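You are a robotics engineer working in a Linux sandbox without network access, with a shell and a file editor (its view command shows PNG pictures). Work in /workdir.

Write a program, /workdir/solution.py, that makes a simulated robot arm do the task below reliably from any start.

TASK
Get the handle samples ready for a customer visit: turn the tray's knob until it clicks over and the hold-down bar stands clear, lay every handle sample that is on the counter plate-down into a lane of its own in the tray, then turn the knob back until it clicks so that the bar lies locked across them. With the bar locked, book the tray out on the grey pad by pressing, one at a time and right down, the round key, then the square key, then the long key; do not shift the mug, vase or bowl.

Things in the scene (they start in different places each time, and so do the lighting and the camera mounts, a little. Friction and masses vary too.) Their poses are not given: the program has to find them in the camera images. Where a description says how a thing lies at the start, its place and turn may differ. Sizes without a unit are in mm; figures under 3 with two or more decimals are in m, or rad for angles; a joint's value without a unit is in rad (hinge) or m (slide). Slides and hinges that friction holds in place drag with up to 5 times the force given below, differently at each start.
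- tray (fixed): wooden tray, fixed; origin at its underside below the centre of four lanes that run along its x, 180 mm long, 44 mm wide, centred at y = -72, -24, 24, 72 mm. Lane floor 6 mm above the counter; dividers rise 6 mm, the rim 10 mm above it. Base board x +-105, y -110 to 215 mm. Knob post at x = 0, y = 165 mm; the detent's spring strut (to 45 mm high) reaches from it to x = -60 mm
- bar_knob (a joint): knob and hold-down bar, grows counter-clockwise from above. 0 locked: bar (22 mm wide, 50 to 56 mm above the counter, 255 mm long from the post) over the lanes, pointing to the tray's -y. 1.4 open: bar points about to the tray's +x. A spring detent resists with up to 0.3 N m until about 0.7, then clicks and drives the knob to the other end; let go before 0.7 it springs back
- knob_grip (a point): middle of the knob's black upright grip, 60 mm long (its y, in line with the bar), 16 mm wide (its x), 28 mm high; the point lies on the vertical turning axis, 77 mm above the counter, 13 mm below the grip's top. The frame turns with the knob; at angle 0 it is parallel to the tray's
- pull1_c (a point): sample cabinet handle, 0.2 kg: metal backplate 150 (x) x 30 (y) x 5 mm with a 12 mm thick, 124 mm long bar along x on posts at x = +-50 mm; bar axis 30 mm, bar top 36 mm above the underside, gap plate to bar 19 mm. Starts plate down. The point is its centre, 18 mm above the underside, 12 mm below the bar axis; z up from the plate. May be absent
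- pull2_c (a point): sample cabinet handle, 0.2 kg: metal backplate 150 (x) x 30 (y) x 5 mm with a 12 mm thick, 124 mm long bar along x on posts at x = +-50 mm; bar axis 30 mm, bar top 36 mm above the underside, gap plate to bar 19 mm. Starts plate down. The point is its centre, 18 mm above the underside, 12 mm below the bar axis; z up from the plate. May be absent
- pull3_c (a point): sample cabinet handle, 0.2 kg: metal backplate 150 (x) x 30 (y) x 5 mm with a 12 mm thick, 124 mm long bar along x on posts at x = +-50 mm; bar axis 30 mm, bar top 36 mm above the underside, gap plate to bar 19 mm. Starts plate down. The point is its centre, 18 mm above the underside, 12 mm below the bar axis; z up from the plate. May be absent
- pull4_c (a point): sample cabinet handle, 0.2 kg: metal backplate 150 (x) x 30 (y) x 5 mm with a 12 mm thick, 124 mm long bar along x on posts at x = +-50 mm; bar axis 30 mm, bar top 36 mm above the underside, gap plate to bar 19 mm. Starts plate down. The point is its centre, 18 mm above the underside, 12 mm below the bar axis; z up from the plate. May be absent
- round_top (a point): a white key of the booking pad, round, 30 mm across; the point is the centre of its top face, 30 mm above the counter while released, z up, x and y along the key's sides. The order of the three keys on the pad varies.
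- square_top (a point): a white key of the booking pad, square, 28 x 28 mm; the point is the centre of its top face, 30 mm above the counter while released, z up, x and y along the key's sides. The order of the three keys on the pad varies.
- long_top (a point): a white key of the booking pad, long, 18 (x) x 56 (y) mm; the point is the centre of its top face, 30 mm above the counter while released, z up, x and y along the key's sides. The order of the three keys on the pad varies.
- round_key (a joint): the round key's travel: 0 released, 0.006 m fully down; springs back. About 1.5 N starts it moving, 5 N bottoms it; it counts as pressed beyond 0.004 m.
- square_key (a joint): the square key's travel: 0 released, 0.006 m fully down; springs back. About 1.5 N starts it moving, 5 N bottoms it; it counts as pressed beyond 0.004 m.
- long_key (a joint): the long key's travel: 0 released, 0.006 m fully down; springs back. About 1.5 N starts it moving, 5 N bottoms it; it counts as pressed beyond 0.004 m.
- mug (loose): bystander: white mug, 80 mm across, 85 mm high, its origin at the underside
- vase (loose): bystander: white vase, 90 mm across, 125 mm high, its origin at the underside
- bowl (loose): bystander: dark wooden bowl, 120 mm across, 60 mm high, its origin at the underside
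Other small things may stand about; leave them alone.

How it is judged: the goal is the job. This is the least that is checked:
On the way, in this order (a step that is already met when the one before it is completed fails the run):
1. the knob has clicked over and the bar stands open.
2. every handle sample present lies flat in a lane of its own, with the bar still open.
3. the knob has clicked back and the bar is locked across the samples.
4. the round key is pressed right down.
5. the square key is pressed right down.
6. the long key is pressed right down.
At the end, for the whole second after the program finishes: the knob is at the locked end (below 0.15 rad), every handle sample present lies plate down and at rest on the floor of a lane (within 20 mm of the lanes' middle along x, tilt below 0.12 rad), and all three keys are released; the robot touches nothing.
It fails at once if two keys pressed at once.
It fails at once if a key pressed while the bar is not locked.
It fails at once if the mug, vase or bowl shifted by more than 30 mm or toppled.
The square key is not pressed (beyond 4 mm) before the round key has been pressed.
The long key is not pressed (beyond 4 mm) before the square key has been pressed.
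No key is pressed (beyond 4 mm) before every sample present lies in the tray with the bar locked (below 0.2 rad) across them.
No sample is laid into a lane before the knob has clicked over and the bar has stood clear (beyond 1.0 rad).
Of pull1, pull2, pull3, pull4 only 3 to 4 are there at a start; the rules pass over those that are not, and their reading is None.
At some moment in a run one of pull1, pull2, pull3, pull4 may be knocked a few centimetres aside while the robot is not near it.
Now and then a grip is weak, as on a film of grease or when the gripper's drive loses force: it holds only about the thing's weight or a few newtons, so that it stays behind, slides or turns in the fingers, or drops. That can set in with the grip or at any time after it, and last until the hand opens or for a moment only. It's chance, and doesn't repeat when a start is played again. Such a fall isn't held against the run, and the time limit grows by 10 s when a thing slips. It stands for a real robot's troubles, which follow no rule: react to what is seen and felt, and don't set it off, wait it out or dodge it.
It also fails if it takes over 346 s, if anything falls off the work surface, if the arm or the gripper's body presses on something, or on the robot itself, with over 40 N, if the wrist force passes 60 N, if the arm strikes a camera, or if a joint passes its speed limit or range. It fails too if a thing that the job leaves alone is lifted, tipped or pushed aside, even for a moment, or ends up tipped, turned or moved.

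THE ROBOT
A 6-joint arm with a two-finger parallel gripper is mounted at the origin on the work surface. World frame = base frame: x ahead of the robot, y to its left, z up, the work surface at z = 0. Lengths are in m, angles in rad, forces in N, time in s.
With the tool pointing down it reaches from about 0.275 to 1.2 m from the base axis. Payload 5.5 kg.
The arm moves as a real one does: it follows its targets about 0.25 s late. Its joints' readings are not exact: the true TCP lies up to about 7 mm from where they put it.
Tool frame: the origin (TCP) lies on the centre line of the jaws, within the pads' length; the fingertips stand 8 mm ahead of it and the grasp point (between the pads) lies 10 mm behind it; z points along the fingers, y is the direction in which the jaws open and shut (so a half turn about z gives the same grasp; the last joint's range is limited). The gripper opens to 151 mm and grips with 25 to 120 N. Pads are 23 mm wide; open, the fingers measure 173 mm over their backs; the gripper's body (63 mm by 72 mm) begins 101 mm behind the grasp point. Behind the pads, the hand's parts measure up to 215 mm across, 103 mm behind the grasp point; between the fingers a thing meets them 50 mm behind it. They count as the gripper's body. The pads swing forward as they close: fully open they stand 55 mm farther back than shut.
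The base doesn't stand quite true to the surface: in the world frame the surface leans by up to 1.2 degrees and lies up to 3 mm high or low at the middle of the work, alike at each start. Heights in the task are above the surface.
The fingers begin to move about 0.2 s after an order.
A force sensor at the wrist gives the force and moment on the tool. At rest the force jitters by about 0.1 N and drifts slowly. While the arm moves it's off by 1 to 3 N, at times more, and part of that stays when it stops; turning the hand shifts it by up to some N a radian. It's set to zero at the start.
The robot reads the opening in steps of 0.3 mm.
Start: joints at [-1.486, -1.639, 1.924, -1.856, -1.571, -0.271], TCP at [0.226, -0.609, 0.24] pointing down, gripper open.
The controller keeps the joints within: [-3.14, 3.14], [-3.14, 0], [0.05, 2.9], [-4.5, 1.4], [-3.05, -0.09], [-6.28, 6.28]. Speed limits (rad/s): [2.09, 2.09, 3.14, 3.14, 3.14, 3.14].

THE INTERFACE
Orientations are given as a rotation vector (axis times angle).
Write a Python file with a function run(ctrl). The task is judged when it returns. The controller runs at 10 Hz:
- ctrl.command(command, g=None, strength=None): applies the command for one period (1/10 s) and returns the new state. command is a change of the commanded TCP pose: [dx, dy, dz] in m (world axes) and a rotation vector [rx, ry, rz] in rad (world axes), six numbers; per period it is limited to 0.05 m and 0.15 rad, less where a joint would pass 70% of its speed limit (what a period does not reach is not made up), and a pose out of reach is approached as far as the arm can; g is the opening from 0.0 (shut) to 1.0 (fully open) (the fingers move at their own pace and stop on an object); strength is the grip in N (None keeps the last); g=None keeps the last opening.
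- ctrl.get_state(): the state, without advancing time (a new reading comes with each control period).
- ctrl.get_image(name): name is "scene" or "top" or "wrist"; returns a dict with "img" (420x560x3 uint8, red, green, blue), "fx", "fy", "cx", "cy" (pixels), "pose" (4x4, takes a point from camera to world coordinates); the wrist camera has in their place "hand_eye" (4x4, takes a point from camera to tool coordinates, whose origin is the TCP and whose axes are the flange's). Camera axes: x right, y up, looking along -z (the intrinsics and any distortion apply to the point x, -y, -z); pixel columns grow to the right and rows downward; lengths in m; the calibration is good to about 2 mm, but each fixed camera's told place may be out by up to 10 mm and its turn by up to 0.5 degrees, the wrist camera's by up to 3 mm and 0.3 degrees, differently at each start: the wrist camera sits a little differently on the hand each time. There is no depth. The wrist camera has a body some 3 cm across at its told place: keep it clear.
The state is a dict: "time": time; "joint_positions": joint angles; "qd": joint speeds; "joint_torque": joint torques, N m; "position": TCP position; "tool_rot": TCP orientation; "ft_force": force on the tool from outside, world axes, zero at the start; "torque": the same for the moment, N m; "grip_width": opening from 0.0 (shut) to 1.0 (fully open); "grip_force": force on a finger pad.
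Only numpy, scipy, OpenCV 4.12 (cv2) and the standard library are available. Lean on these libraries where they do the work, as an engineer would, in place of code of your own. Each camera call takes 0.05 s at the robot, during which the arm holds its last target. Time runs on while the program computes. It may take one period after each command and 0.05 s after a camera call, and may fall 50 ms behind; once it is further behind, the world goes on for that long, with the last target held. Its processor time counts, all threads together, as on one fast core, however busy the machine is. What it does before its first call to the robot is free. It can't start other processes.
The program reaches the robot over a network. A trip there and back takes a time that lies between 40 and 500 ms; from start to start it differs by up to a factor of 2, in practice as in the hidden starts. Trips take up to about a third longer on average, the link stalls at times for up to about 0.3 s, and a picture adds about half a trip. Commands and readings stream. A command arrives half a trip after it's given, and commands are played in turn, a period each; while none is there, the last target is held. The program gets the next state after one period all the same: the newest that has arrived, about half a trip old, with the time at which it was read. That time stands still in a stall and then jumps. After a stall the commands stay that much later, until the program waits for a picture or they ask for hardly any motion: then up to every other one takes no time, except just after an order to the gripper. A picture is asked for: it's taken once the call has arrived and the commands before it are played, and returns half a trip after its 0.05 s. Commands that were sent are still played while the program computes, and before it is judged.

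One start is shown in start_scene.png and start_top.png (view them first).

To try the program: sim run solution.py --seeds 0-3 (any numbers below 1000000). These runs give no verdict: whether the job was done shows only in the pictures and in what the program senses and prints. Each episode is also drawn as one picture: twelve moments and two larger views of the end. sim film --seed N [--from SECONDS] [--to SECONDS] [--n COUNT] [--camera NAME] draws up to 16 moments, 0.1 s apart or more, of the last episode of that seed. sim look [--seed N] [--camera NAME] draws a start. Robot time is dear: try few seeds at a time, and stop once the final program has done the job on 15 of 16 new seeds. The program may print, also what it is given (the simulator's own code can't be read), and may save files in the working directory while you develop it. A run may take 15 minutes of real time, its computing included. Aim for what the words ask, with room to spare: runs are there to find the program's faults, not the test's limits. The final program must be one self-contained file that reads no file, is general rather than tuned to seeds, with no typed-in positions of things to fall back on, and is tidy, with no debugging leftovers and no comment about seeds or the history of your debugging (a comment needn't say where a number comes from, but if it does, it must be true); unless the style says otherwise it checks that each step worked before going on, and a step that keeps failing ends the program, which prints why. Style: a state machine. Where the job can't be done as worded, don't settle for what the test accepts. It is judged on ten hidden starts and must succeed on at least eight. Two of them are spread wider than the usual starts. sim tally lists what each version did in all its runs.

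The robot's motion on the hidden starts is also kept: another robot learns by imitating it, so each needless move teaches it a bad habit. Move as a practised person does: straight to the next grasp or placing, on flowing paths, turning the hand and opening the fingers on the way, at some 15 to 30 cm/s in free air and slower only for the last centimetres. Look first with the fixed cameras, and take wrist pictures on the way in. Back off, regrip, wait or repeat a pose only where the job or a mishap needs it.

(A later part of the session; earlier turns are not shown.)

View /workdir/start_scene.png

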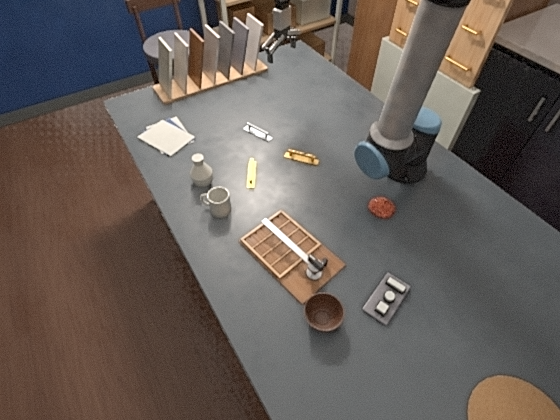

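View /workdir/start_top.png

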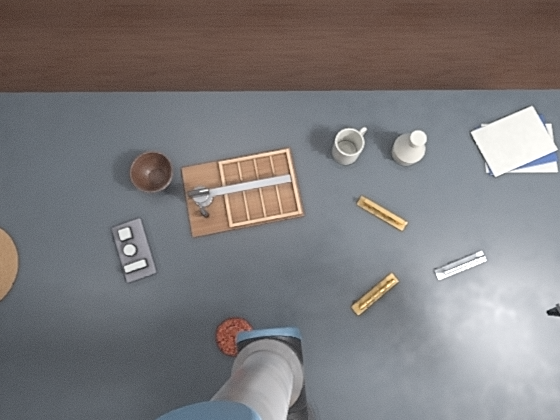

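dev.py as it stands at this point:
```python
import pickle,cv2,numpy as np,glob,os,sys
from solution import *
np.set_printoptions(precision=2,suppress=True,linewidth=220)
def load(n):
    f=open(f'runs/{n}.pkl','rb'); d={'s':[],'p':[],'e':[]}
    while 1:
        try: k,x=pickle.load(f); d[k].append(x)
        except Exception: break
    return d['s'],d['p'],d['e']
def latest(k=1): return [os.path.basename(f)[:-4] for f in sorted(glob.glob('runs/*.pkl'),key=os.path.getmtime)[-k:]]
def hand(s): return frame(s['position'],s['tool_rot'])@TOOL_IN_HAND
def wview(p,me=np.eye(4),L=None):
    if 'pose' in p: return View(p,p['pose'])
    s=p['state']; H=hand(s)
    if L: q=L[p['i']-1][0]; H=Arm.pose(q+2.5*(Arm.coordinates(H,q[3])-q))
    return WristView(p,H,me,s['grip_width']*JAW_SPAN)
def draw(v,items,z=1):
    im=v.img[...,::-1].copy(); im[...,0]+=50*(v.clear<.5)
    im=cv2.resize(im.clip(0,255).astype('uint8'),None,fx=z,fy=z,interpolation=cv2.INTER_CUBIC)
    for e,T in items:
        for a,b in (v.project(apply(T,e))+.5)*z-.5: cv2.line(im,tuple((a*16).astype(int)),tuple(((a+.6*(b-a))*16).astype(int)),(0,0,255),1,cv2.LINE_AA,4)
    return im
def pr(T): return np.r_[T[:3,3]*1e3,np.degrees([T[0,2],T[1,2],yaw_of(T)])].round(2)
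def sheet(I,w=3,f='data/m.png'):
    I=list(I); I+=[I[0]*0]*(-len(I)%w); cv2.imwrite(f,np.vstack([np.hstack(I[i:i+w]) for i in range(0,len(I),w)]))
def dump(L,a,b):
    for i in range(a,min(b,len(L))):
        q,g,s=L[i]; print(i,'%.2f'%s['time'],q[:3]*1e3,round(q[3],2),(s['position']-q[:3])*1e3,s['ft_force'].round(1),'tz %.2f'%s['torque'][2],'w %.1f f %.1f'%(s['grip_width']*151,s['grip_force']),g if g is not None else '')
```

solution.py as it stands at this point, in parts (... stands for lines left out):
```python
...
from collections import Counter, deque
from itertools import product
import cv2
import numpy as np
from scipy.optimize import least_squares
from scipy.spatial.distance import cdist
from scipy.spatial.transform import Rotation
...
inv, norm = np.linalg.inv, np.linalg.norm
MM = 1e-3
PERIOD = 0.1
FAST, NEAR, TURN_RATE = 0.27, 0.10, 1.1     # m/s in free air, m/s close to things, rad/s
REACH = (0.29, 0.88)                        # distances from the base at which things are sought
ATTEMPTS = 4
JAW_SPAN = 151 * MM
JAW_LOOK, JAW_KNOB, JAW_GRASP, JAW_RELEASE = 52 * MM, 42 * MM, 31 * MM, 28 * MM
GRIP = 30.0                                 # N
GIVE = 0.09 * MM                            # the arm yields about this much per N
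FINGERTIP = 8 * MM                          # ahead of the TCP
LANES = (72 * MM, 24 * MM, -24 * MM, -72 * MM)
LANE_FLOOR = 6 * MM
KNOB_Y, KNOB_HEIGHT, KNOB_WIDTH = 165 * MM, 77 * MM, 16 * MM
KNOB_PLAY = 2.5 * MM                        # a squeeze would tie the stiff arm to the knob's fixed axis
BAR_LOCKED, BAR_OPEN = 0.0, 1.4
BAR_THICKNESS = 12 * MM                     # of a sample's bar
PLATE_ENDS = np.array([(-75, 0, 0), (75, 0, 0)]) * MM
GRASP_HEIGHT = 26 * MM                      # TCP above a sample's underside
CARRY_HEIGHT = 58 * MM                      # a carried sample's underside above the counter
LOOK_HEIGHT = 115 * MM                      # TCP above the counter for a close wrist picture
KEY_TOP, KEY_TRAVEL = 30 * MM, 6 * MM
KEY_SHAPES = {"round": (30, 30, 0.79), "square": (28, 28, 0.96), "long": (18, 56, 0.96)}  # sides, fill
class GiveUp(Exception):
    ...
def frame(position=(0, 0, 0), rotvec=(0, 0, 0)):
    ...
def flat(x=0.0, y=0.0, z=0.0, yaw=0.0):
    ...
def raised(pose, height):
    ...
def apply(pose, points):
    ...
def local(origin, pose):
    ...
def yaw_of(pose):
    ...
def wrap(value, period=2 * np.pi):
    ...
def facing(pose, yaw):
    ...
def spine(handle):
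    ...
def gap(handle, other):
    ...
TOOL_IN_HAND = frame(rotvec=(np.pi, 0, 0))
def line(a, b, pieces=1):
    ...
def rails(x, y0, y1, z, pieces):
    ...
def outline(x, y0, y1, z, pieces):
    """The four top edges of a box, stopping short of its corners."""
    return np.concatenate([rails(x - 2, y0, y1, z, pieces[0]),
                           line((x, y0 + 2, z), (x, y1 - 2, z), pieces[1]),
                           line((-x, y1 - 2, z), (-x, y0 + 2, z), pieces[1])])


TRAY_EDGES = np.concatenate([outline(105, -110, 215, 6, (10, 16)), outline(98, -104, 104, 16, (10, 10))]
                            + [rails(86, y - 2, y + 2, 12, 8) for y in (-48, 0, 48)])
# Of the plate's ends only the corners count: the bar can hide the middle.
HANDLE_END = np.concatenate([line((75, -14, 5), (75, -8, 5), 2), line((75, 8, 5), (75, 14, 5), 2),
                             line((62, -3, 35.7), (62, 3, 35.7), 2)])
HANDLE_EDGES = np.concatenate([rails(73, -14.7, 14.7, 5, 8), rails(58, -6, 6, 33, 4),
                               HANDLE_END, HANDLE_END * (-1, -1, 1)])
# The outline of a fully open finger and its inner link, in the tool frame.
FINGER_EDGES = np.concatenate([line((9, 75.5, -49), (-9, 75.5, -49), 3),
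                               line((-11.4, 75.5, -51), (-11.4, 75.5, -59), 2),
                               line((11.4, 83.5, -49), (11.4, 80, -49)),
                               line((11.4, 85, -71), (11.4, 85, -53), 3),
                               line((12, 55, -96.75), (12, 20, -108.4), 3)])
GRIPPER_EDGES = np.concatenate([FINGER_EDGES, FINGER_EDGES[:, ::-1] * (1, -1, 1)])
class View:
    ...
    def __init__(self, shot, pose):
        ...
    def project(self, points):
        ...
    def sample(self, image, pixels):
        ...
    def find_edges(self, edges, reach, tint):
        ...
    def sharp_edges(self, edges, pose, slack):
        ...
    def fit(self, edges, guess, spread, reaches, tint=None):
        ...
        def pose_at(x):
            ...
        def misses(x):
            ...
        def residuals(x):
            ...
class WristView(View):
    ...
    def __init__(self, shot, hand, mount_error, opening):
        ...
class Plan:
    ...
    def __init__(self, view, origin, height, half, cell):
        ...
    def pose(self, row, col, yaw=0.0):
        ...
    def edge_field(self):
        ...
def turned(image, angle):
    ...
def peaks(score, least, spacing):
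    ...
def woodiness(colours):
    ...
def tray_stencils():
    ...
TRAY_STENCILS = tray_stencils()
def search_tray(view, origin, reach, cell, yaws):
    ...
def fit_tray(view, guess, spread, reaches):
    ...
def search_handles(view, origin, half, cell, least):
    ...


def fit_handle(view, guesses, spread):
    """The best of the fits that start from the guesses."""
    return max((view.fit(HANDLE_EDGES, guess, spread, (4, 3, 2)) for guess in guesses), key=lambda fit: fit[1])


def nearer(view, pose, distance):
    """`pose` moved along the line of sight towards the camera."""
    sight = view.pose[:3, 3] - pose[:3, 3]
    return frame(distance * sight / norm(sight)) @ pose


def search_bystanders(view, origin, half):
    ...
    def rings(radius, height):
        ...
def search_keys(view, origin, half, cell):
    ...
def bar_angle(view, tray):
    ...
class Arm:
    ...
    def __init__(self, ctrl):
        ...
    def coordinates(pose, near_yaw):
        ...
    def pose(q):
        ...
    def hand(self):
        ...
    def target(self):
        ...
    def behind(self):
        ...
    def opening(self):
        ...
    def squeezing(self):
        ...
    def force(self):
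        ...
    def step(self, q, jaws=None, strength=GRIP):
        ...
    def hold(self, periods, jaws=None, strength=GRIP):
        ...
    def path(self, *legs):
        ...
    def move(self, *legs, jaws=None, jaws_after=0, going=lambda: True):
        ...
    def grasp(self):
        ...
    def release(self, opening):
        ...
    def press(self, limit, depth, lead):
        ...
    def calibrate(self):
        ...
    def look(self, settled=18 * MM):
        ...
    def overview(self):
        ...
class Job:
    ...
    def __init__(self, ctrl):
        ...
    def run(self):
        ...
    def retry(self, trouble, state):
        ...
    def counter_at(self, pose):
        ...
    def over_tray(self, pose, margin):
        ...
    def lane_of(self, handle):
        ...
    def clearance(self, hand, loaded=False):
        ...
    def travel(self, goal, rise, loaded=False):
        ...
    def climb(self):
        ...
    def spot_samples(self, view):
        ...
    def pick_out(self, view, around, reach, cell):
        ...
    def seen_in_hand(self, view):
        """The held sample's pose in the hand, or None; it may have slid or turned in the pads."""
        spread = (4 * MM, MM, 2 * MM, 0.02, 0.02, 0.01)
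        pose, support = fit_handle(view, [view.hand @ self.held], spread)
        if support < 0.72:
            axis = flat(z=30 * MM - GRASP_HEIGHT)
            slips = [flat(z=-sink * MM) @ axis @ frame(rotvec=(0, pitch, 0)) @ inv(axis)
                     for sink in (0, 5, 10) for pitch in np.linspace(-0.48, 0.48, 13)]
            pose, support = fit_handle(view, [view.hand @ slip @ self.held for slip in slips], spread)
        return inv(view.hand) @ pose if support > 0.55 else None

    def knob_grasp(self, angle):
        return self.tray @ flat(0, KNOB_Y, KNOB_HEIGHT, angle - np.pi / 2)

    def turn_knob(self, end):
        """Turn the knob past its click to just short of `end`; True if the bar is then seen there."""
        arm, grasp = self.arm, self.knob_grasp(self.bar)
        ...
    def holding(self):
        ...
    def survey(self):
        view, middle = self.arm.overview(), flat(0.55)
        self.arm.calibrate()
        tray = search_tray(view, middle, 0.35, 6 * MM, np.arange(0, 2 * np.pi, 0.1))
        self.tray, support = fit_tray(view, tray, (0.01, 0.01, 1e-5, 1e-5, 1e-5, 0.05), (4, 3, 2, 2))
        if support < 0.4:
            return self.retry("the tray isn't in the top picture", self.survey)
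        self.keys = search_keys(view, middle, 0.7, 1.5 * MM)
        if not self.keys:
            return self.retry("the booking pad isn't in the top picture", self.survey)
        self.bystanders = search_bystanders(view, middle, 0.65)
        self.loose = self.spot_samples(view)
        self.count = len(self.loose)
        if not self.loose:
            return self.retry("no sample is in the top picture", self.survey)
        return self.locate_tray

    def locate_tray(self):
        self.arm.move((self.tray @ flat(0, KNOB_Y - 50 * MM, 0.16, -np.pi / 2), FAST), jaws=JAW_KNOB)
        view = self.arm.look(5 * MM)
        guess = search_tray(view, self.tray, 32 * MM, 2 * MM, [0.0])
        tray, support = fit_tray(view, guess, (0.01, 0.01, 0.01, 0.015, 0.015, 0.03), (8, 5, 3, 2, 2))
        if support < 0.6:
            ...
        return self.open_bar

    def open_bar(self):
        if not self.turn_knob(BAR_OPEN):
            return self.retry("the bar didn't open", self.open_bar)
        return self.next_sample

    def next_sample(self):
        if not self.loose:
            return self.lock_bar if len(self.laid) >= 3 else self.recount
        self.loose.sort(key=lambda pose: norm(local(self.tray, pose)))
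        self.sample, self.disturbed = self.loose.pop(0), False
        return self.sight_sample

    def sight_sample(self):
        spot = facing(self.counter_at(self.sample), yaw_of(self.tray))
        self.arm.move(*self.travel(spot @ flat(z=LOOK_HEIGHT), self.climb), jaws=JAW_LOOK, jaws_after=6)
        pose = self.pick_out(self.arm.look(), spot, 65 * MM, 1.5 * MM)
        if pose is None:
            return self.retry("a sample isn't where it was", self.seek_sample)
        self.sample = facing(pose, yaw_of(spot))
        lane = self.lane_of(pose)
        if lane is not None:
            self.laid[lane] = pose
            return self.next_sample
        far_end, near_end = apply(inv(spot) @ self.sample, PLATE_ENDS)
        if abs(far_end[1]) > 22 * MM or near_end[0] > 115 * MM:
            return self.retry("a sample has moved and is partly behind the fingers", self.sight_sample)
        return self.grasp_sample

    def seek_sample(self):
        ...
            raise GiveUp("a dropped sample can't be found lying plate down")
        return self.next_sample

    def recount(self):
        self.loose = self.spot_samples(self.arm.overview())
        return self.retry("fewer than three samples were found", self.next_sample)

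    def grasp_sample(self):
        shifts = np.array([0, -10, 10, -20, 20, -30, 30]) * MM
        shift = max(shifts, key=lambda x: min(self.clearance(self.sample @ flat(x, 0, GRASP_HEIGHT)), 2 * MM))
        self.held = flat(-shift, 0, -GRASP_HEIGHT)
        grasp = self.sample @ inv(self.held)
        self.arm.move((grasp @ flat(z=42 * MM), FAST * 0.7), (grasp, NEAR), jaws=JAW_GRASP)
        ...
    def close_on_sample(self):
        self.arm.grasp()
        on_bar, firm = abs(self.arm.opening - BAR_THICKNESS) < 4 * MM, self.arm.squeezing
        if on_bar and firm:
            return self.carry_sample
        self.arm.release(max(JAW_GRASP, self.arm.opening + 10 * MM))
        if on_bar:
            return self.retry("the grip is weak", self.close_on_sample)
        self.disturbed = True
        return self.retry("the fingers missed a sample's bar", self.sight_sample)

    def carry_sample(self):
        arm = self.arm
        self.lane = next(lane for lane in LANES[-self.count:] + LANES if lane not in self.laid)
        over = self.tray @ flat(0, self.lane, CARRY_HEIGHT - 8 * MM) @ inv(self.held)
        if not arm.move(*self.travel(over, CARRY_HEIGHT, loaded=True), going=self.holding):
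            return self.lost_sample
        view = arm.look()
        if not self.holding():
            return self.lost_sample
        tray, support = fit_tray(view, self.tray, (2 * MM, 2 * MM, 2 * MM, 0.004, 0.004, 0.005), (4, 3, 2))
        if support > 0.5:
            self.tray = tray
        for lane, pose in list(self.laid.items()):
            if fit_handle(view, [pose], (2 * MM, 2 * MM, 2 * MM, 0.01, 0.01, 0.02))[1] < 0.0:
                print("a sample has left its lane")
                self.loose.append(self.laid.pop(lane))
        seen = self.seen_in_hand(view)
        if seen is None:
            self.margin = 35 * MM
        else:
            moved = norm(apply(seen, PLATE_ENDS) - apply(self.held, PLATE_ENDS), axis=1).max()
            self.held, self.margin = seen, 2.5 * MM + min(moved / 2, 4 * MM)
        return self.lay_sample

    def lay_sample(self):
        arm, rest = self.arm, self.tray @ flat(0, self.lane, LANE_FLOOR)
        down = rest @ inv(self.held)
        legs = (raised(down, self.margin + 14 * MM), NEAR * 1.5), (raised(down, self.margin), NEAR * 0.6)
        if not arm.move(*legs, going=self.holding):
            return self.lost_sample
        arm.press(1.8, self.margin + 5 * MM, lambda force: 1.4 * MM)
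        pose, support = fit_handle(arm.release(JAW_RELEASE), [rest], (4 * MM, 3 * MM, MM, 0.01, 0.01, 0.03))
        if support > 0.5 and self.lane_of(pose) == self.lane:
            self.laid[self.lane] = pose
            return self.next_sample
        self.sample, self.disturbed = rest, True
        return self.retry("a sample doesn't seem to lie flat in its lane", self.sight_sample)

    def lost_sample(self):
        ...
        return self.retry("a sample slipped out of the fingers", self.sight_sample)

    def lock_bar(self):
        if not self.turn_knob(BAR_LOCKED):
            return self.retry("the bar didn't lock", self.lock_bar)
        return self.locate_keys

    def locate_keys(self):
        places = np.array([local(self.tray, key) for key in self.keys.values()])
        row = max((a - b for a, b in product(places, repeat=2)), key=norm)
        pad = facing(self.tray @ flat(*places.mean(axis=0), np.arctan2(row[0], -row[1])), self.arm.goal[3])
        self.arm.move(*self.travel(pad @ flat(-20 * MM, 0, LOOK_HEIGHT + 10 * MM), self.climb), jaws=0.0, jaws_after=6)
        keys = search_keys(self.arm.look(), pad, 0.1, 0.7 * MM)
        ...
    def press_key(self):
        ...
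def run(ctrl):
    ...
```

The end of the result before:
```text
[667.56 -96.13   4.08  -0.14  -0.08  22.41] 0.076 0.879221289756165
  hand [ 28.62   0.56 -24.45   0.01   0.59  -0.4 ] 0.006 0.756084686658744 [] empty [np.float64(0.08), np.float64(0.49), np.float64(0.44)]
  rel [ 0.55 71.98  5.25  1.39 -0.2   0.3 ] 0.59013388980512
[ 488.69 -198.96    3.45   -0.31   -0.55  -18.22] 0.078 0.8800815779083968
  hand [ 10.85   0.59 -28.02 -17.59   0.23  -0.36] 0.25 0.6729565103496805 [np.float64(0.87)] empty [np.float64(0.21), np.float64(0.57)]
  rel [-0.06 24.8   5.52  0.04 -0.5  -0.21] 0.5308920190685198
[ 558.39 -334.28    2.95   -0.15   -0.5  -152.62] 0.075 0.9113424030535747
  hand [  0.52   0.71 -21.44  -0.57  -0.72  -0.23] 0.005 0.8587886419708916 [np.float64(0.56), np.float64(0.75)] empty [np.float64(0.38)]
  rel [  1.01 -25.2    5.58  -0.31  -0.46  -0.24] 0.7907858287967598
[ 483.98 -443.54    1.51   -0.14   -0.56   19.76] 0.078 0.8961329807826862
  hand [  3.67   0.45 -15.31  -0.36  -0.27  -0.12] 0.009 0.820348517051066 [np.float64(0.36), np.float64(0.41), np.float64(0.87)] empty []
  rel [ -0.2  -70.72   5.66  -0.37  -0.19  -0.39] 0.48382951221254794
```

```bash
cd /workdir; python3 - <<'E'
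s=open('solution.py').read()
def rep(a,b,n=1):
    global s
    assert s.count(a)>=1,a
    s=s.replace(a,b)
rep("line((75, -14, 5), (75, -8, 5), 2), line((75, 8, 5), (75, 14, 5), 2)","line((75, -14, 5), (75, -8, 5), 3), line((75, 8, 5), (75, 14, 5), 3)")
rep("rails(73, -14.7, 14.7, 5, 8), rails(58, -6, 6, 33, 4)","rails(73, -14.7, 14.7, 5, 7), rails(58, -6, 6, 33, 3)")
rep('''def nearer(''','''def shows_board(view, handle):
    """Whether the tray's reddish board shows where this sample's plate should cover it."""
    points = np.array(list(product(range(-68, 69, 8), (-11, -5, 5, 11), [5]))) * MM
    pixels = view.project(apply(handle, points))
    colours = view.sample(view.img, pixels[:, None])[view.sample(view.clear, pixels[:, None]) > 0.99]
    red, green, blue = colours.T
    board = (woodiness(colours) > 0.9) & (green - blue < 0.5 * (red - blue))
    shows_board.last = board.mean().round(2) if len(board) else None, len(board)
    return len(board) > 15 and board.mean() > 0.2


def nearer(''')
rep("if fit_handle(view, [pose], (2 * MM, 2 * MM, 2 * MM, 0.01, 0.01, 0.02))[1] < 0.0:","if shows_board(view, pose):")
a=s.index("        spread = (4 * MM, MM, 2 * MM, 0.02"); b=s.index("    def knob_grasp")
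s=s[:a]+'''        axis = flat(z=30 * MM - GRASP_HEIGHT)
        for sinks, pitches, enough in (((0,), (0, -0.05, 0.05), 0.72),
                                       ((-5, 0, 5, 10), np.linspace(-0.48, 0.48, 13), 0.6)):
            slips = [flat(z=-sink * MM) @ axis @ frame(rotvec=(0, pitch, 0)) @ inv(axis)
                     for sink, pitch in product(sinks, pitches)]
            pose, support = fit_handle(view, [view.hand @ slip @ self.held for slip in slips],
                                       (4 * MM, MM, 2 * MM, 0.02, 0.02, 0.01))
            if support > enough:
                return inv(view.hand) @ pose
        return None

'''+s[b:]
rep("""        arm.press(1.8, self.margin + 5 * MM, lambda force: 1.4 * MM)
        pose, support = fit_handle(arm.release(JAW_RELEASE), [rest], (4 * MM, 3 * MM, MM, 0.01, 0.01, 0.03))
        if support > 0.5 and self.lane_of(pose) == self.lane:
            self.laid[self.lane] = pose
""","""        landed = arm.press(1.8, self.margin + 5 * MM, lambda force: 1.4 * MM)
        on_floor = landed and self.holding() and local(down, arm.hand)[2] < 3.5 * MM
        if not shows_board(arm.release(JAW_RELEASE), rest) and on_floor:
            self.laid[self.lane] = rest
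""")
open('solution.py','w').write(s)
E
cat > ana.py <<'E'
from dev import *
import time
for n in (sys.argv[1:] if len(sys.argv[1])>2 else latest(int(sys.argv[1]))):
  L,P,E=load(n); me=E[-1][4]; print('=====',n,'%.1f s'%E[-1][2],'pics',len(P))
  j=Job.__new__(Job)
  for k,e in enumerate(E[:-1]):
    vars(j).update(e[3]); nx=E[k+1]; ps=[p for p in P if e[1]<=p['i']<=nx[1] and p['tag']==e[0]]
    F=max([norm(l[2]['ft_force']) for l in L[e[1]:nx[1]+6]]+[0]); h='%-15s %4d %.1fs F%.0f'%(e[0],e[1],nx[2]-e[2],F)
    if e[0]=='next_sample' or e[0]=='grasp_sample': continue
    ps=[p for p in ps if p['i']>e[1]]
    v=wview(ps[-1],me,L) if ps else None
    if e[0]=='locate_tray': print(h,pr(nx[3]['tray']),(pr(nx[3]['tray'])-pr(j.tray))[:2],round(fit_tray(v,nx[3]['tray'],[.001]*6,(2,))[1],2),pr(me)[:3])
    elif e[0]=='sight_sample': print(h,pr(nx[3]['sample']),local(j.sample,nx[3]['sample'])*1e3,round(fit_handle(v,[nx[3]['sample']],[.001]*6)[1],2))
    elif e[0]=='carry_sample' and v is not None:
        print(h,pr(nx[3]['held']),round(fit_handle(v,[v.hand@nx[3]['held']],[.001]*6)[1],2),'m%.1f'%(1e3*(nx[3]['margin'] or 0)),[(shows_board(v,q),shows_board.last)[1][0] for q in j.laid.values()],'empty',[(shows_board(v,j.tray@flat(0,l,.006)),shows_board.last)[1][0] for l in LANES if l not in j.laid and l!=nx[3]['lane']])
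    elif e[0]=='lay_sample' and v is not None:
        rest=j.tray@flat(0,j.lane,.006); down=rest@inv(j.held); f0=L[e[1]][2]['ft_force'][2]
        c=[l[2] for l in L[e[1]+8:nx[1]] if l[2]['ft_force'][2]-f0>1.8]
        print(h,'touch %.1f'%(local(down,hand(c[0]))[2]*1e3) if c else 'NO TOUCH',(shows_board(v,rest),shows_board.last)[1])
    elif e[0]=='press_key': print(h,'%.1f'%(1e3*(nx[3]['key_error'] or 0)))
    elif e[0]=='locate_keys': k=[q[:2,3] for q in nx[3]['keys'].values()]; print(h,'span %.1f'%(cdist(k,k).max()*1e3))
    elif e[0] in('open_bar','lock_bar'): print(h,bar_angle(v,j.tray))
    else: print(h)
E
sed -i 's/^np.set_printoptions(/np.set_printoptions(legacy="1.25",/' dev.py
cat solution.py harness.py > trial.py; sim run trial.py --seeds 0-3; python3 ana.py 4
```

```text
seed 0: ran (90.63 s, 1.89 s of it while the program computed)
  peaks (forces smoothed over 0.04 s; joint_speed as a share of its limit): {'wrist_N': 18.38, 'joint_speed': 0.52}
  printed:
    log 6ddb24ec
    26.4 s: a sample doesn't seem to lie flat in its lane
    The samples are locked in the tray and it is booked out.
seed 1: ran (64.37 s, 1.87 s of it while the program computed)
  peaks (forces smoothed over 0.04 s; joint_speed as a share of its limit): {'wrist_N': 16.1, 'joint_speed': 0.38}
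  printed:
    log 6ddb1f59
    33.7 s: a sample doesn't seem to lie flat in its lane
    44.7 s: a sample doesn't seem to lie flat in its lane
    54.3 s: a sample doesn't seem to lie flat in its lane
    Stopped: a sample doesn't seem to lie flat in its lane, 4 times.
seed 2: ran (72.3 s, 2.08 s of it while the program computed)
  peaks (forces smoothed over 0.04 s; joint_speed as a share of its limit): {'wrist_N': 16.67, 'joint_speed': 0.35}
  printed:
    log 6ddb1483
    a sample has left its lane
    49.2 s: a sample doesn't seem to lie flat in its lane
    55.5 s: a sample doesn't seem to lie flat in its lane
    63.0 s: a sample doesn't seem to lie flat in its lane
    Stopped: a sample doesn't seem to lie flat in its lane, 4 times.
seed 3: ran (74.18 s, 1.52 s of it while the program computed)
  peaks (forces smoothed over 0.04 s; joint_speed as a share of its limit): {'wrist_N': 20.55, 'joint_speed': 0.47}
  printed:
    log 6ddb14c9
    a sample has left its lane
    51.5 s: a sample doesn't seem to lie flat in its lane
    The samples are locked in the tray and it is booked out.
seed 0 drawn, picture: /workdir/pics/film_33_0.png
seed 1 drawn, picture: /workdir/pics/film_33_1.png
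seed 2 drawn, picture: /workdir/pics/film_33_2.png
seed 3 drawn, picture: /workdir/pics/film_33_3.png
4 run
===== 6ddb1f59 62.9 s pics 19
survey             0 1.5s F2
locate_tray        0 4.7s F4 [639.53 145.84   9.11  -0.31  -0.26  10.06] [ 10.1  -14.03] 0.75 [-0.5  -2.21 -0.26]
open_bar          44 3.8s F11 1.3900000000000001
sight_sample      79 3.1s F3 [ 579.83 -170.85    4.1    -0.34   -0.34   67.47] [-4.11 -1.31 -3.27] 0.88
close_on_sample  118 0.7s F13
carry_sample     125 2.9s F12 [ -0.13   0.67 -28.46   1.59   0.5   -0.03] 0.85 m4.8 [] empty [1.0, 1.0, 1.0]
lay_sample       151 4.1s F3 touch -1.5 (0.19, 63)
sight_sample     189 3.2s F3 [ 446.09 -264.53    2.89   -0.06   -0.49   46.33] [-6.71 -4.59 -3.34] 0.88
close_on_sample  229 0.7s F11
carry_sample     236 3.2s F11 [  0.21   0.33 -28.79  -0.56  -0.41  -0.03] 0.84 m4.3 [0.12] empty [1.0, 1.0]
lay_sample       265 3.5s F6 touch 0.0 (0.21, 63)
sight_sample     297 1.5s F2 [618.88 166.33   1.99  -1.63  -1.89  10.03] [-15.53   1.15 -12.96] 0.79
close_on_sample  320 0.6s F22
carry_sample     326 1.7s F7 [  3.47   0.66 -28.18  -4.31   0.13  -0.15] 0.74 m6.5 [0.13] empty [1.0, 1.0]
lay_sample       336 6.0s F2 NO TOUCH (0.22, 64)
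sight_sample     393 1.5s F1 [644.34 170.4    6.56  -2.28  -1.84   9.55] [10.12  0.67 -8.16] 0.89
close_on_sample  415 0.6s F18
carry_sample     421 1.3s F17 [ -1.89   0.75 -28.03   0.98  -0.    -0.22] 0.76 m4.4 [0.1] empty [1.0, 1.0]
lay_sample       431 5.2s F2 NO TOUCH (0.31, 64)
sight_sample     480 1.5s F2 [624.4  165.94   5.26   2.74  -0.86  10.48] [-10.29  -0.23  -9.45] 0.79
close_on_sample  502 0.6s F23
carry_sample     508 1.3s F9 [  0.04   0.71 -28.28  -2.76  -0.08  -0.41] 0.75 m5.5 [0.12] empty [1.0, 1.0]
lay_sample       518 4.1s F2 touch 3.5 (0.22, 64)
===== 6ddb14c9 72.6 s pics 19
survey             0 1.7s F1
locate_tray        0 4.0s F4 [469.34 -56.28   6.98  -0.37  -0.08   1.7 ] [1.44 6.13] 0.77 [ 0.99  0.12 -1.29]
open_bar          36 3.9s F13 1.4000000000000001
sight_sample      71 3.1s F3 [ 660.39 -268.55    3.86   -0.42   -0.07  -46.68] [-0.93  2.21 -4.09] 0.87
close_on_sample  108 0.7s F9
carry_sample     115 2.8s F9 [ -0.31   0.78 -26.73  -0.09  -0.07  -0.28] 0.8 m3.2 [] empty [1.0, 1.0, 1.0]
lay_sample       139 3.9s F16 touch -0.9 (0.06, 67)
sight_sample     174 2.8s F2 [ 410.9  -354.72    3.38   -0.19   -0.31   59.69] [-4.4   0.94 -2.83] 0.87
close_on_sample  208 0.7s F12
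carry_sample     215 2.6s F12 [ -0.19   0.21 -26.69  -0.38   0.87   0.27] 0.8 m3.1 [0.0] empty [0.99, 1.0]
lay_sample       237 3.7s F6 touch -0.5 (0.0, 66)
sight_sample     270 2.9s F2 [ 560.83 -431.54    2.27   -0.15   -0.32   17.67] [-2.99  0.8  -4.81] 0.92
close_on_sample  305 0.7s F9
carry_sample     312 2.9s F9 [ -0.07   0.49 -27.66   0.5   -0.47   0.25] 0.81 m3.7 [0.09, 0.29] empty [0.97]
lay_sample       337 5.1s F15 touch -3.3 (0.0, 67)
sight_sample     384 1.8s F2 [452.4  -74.95  19.12  -2.36   0.45   1.6 ] [-15.79   6.89   6.68] 0.82
close_on_sample  408 0.7s F8
carry_sample     415 1.4s F8 [  1.52  -0.59 -28.16  -2.21  -0.28  -0.18] 0.82 m5.2 [0.0, 0.0] empty [0.97]
lay_sample       425 1.9s F4 touch 8.6 (0.05, 63)
sight_sample     440 1.7s F2 [482.21 -79.71  15.65   0.06  -1.74   1.69] [13.73  1.29  2.97] 0.88
lock_bar         452 4.4s F10 0.020000000000000014
locate_keys      492 2.4s F4 span 96.8
press_key        511 3.8s F18 1.1
press_key        549 3.5s F18 0.8
press_key        584 5.4s F18 0.9
===== 6ddb1483 70.8 s pics 25
survey             0 1.7s F1
locate_tray        0 4.1s F3 [601.32 -75.94   6.54  -0.06  -0.09  -9.5 ] [-9.15 -2.48] 0.86 [-1.4   0.76  0.1 ]
open_bar          38 3.8s F7 1.4000000000000001
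sight_sample      73 2.7s F2 [ 549.25 -251.02    3.62   -0.14   -0.12    4.11] [ 0.84 -1.07 -2.59] 0.87
close_on_sample  107 0.7s F9
carry_sample     114 2.2s F9 [  0.26   0.59 -26.04  -0.39   0.64  -0.19] 0.92 m3.0 [] empty [1.0, 1.0, 1.0]
lay_sample       133 3.3s F16 touch -0.2 (0.12, 69)
sight_sample     163 2.7s F4 [ 398.63 -366.68   -4.66   -0.39   -0.18   27.8 ] [ -2.76  -0.51 -10.54] 0.82
close_on_sample  199 0.6s F9
carry_sample     205 2.8s F9 [  4.04   0.43 -18.32  -0.42  -0.05  -0.09] 0.86 m6.5 [0.02] empty [1.0, 1.0]
lay_sample       230 4.5s F10 touch -0.1 (0.0, 69)
sight_sample     271 2.8s F2 [ 475.21 -457.21    1.     -0.32   -0.13   -2.58] [-0.64 -2.22 -4.8 ] 0.93
close_on_sample  306 0.7s F10
carry_sample     313 2.7s F10 [  0.25   0.65 -25.96  -0.13   0.31  -0.13] 0.87 m2.9 [0.26, 0.0] empty [1.0]
lay_sample       337 4.0s F16 touch -2.5 (0.13, 68)
sight_sample     374 1.9s F3 [590.56 -51.61  19.06   0.14   0.38  -9.31] [-13.77  -1.     6.97] 0.78
close_on_sample  400 0.8s F8
carry_sample     407 1.2s F8 [  0.34   0.21 -28.74   1.47   0.51   0.3 ] 0.72 m4.9 [0.0, 0.01] empty [1.0]
lay_sample       416 1.8s F5 touch 5.9 (0.13, 69)
sight_sample     431 1.4s F3 [617.7  -55.52  19.25   0.62   1.27  -9.77] [13.72 -0.36  7.09] 0.8
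close_on_sample  453 0.6s F32
carry_sample     459 1.2s F9 [  0.66   0.65 -29.15  -0.44   0.06  -0.  ] 0.88 m4.4 [0.0, 0.01] empty [1.0]
lay_sample       468 1.9s F8 touch 4.8 (0.09, 69)
sight_sample     484 1.6s F2 [590.36 -50.81  20.97  -2.24  -0.45  -9.81] [-14.04  -0.26   8.94] 0.85
close_on_sample  507 0.7s F8
carry_sample     514 1.5s F8 [  0.46   0.45 -37.82  -2.9   -0.05  -0.21] 0.77 m6.5 [0.0, 0.01] empty [1.0]
lay_sample       523 2.6s F3 touch 4.6 (0.06, 70)
sight_sample     546 1.4s F2 [617.59 -55.84  18.54   0.11  -0.73  -9.37] [13.76 -0.8   6.58] 0.86
close_on_sample  568 0.6s F9
carry_sample     574 1.1s F9 [  0.38   0.5  -29.57  -0.2    0.8   -0.38] 0.83 m4.5 [0.0, 0.01] empty [1.0]
lay_sample       583 3.6s F15 touch 3.8 (0.12, 69)
===== 6ddb24ec 89.0 s pics 19
survey             0 1.7s F1
locate_tray        0 4.7s F4 [476.17 126.     8.34  -0.44  -0.21 -11.39] [-4.16 -2.17] 0.78 [-0.87  0.61 -0.81]
open_bar          43 4.0s F12 1.4000000000000001
sight_sample      78 3.2s F3 [ 495.73 -150.62   -3.5    -0.46   -0.25   71.75] [ -8.86  -0.12 -11.  ] 0.82
close_on_sample  117 0.8s F6
carry_sample     125 3.5s F5 [ -5.38   1.55 -40.28   9.88   0.16  -0.84] 0.72 m6.5 [] empty [1.0, 1.0, 1.0]
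lay_sample       151 7.2s F3 NO TOUCH (0.19, 69)
sight_sample     218 1.9s F2 [492.78 190.66  14.46  -0.63   0.25 -12.82] [ 4.86 -4.81 -0.08] 0.93
sight_sample     231 3.2s F3 [ 597.46 -287.15    3.6    -0.05   -0.61   60.92] [-2.56 -0.5  -4.19] 0.93
close_on_sample  269 0.7s F14
carry_sample     276 3.5s F14 [  1.17   0.34 -24.95  -0.89  -0.58  -0.27] 0.88 m3.7 [0.0] empty [1.0, 1.0]
lay_sample       306 3.6s F8 touch 1.3 (0.0, 69)
sight_sample     337 3.4s F3 [ 506.04 -326.88    3.38   -0.12   -0.63   61.46] [-1.79 -1.3  -3.57] 0.91
close_on_sample  377 0.8s F10
carry_sample     385 3.3s F10 [  1.1    0.35 -24.97  -0.71  -0.    -0.19] 0.84 m3.6 [0.0, 0.0] empty [1.0]
lay_sample       413 3.7s F12 touch 0.7 (0.01, 69)
sight_sample     446 3.8s F3 [ 473.46 -460.08    2.98   -0.19   -0.52  -16.15] [-3.3   2.11 -3.24] 0.91
close_on_sample  489 0.8s F10
carry_sample     497 3.6s F10 [  0.01   0.29 -26.94  -0.19   1.02  -0.21] 0.88 m3.2 [0.0, 0.03, 0.08] empty []
lay_sample       528 4.3s F7 touch -1.5 (0.0, 69)
lock_bar         566 5.0s F4 0.010000000000000014
locate_keys      611 2.5s F4 span 96.8
press_key        631 3.9s F19 2.5
press_key        671 5.0s F19 2.2
press_key        721 6.3s F16 2.1
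```

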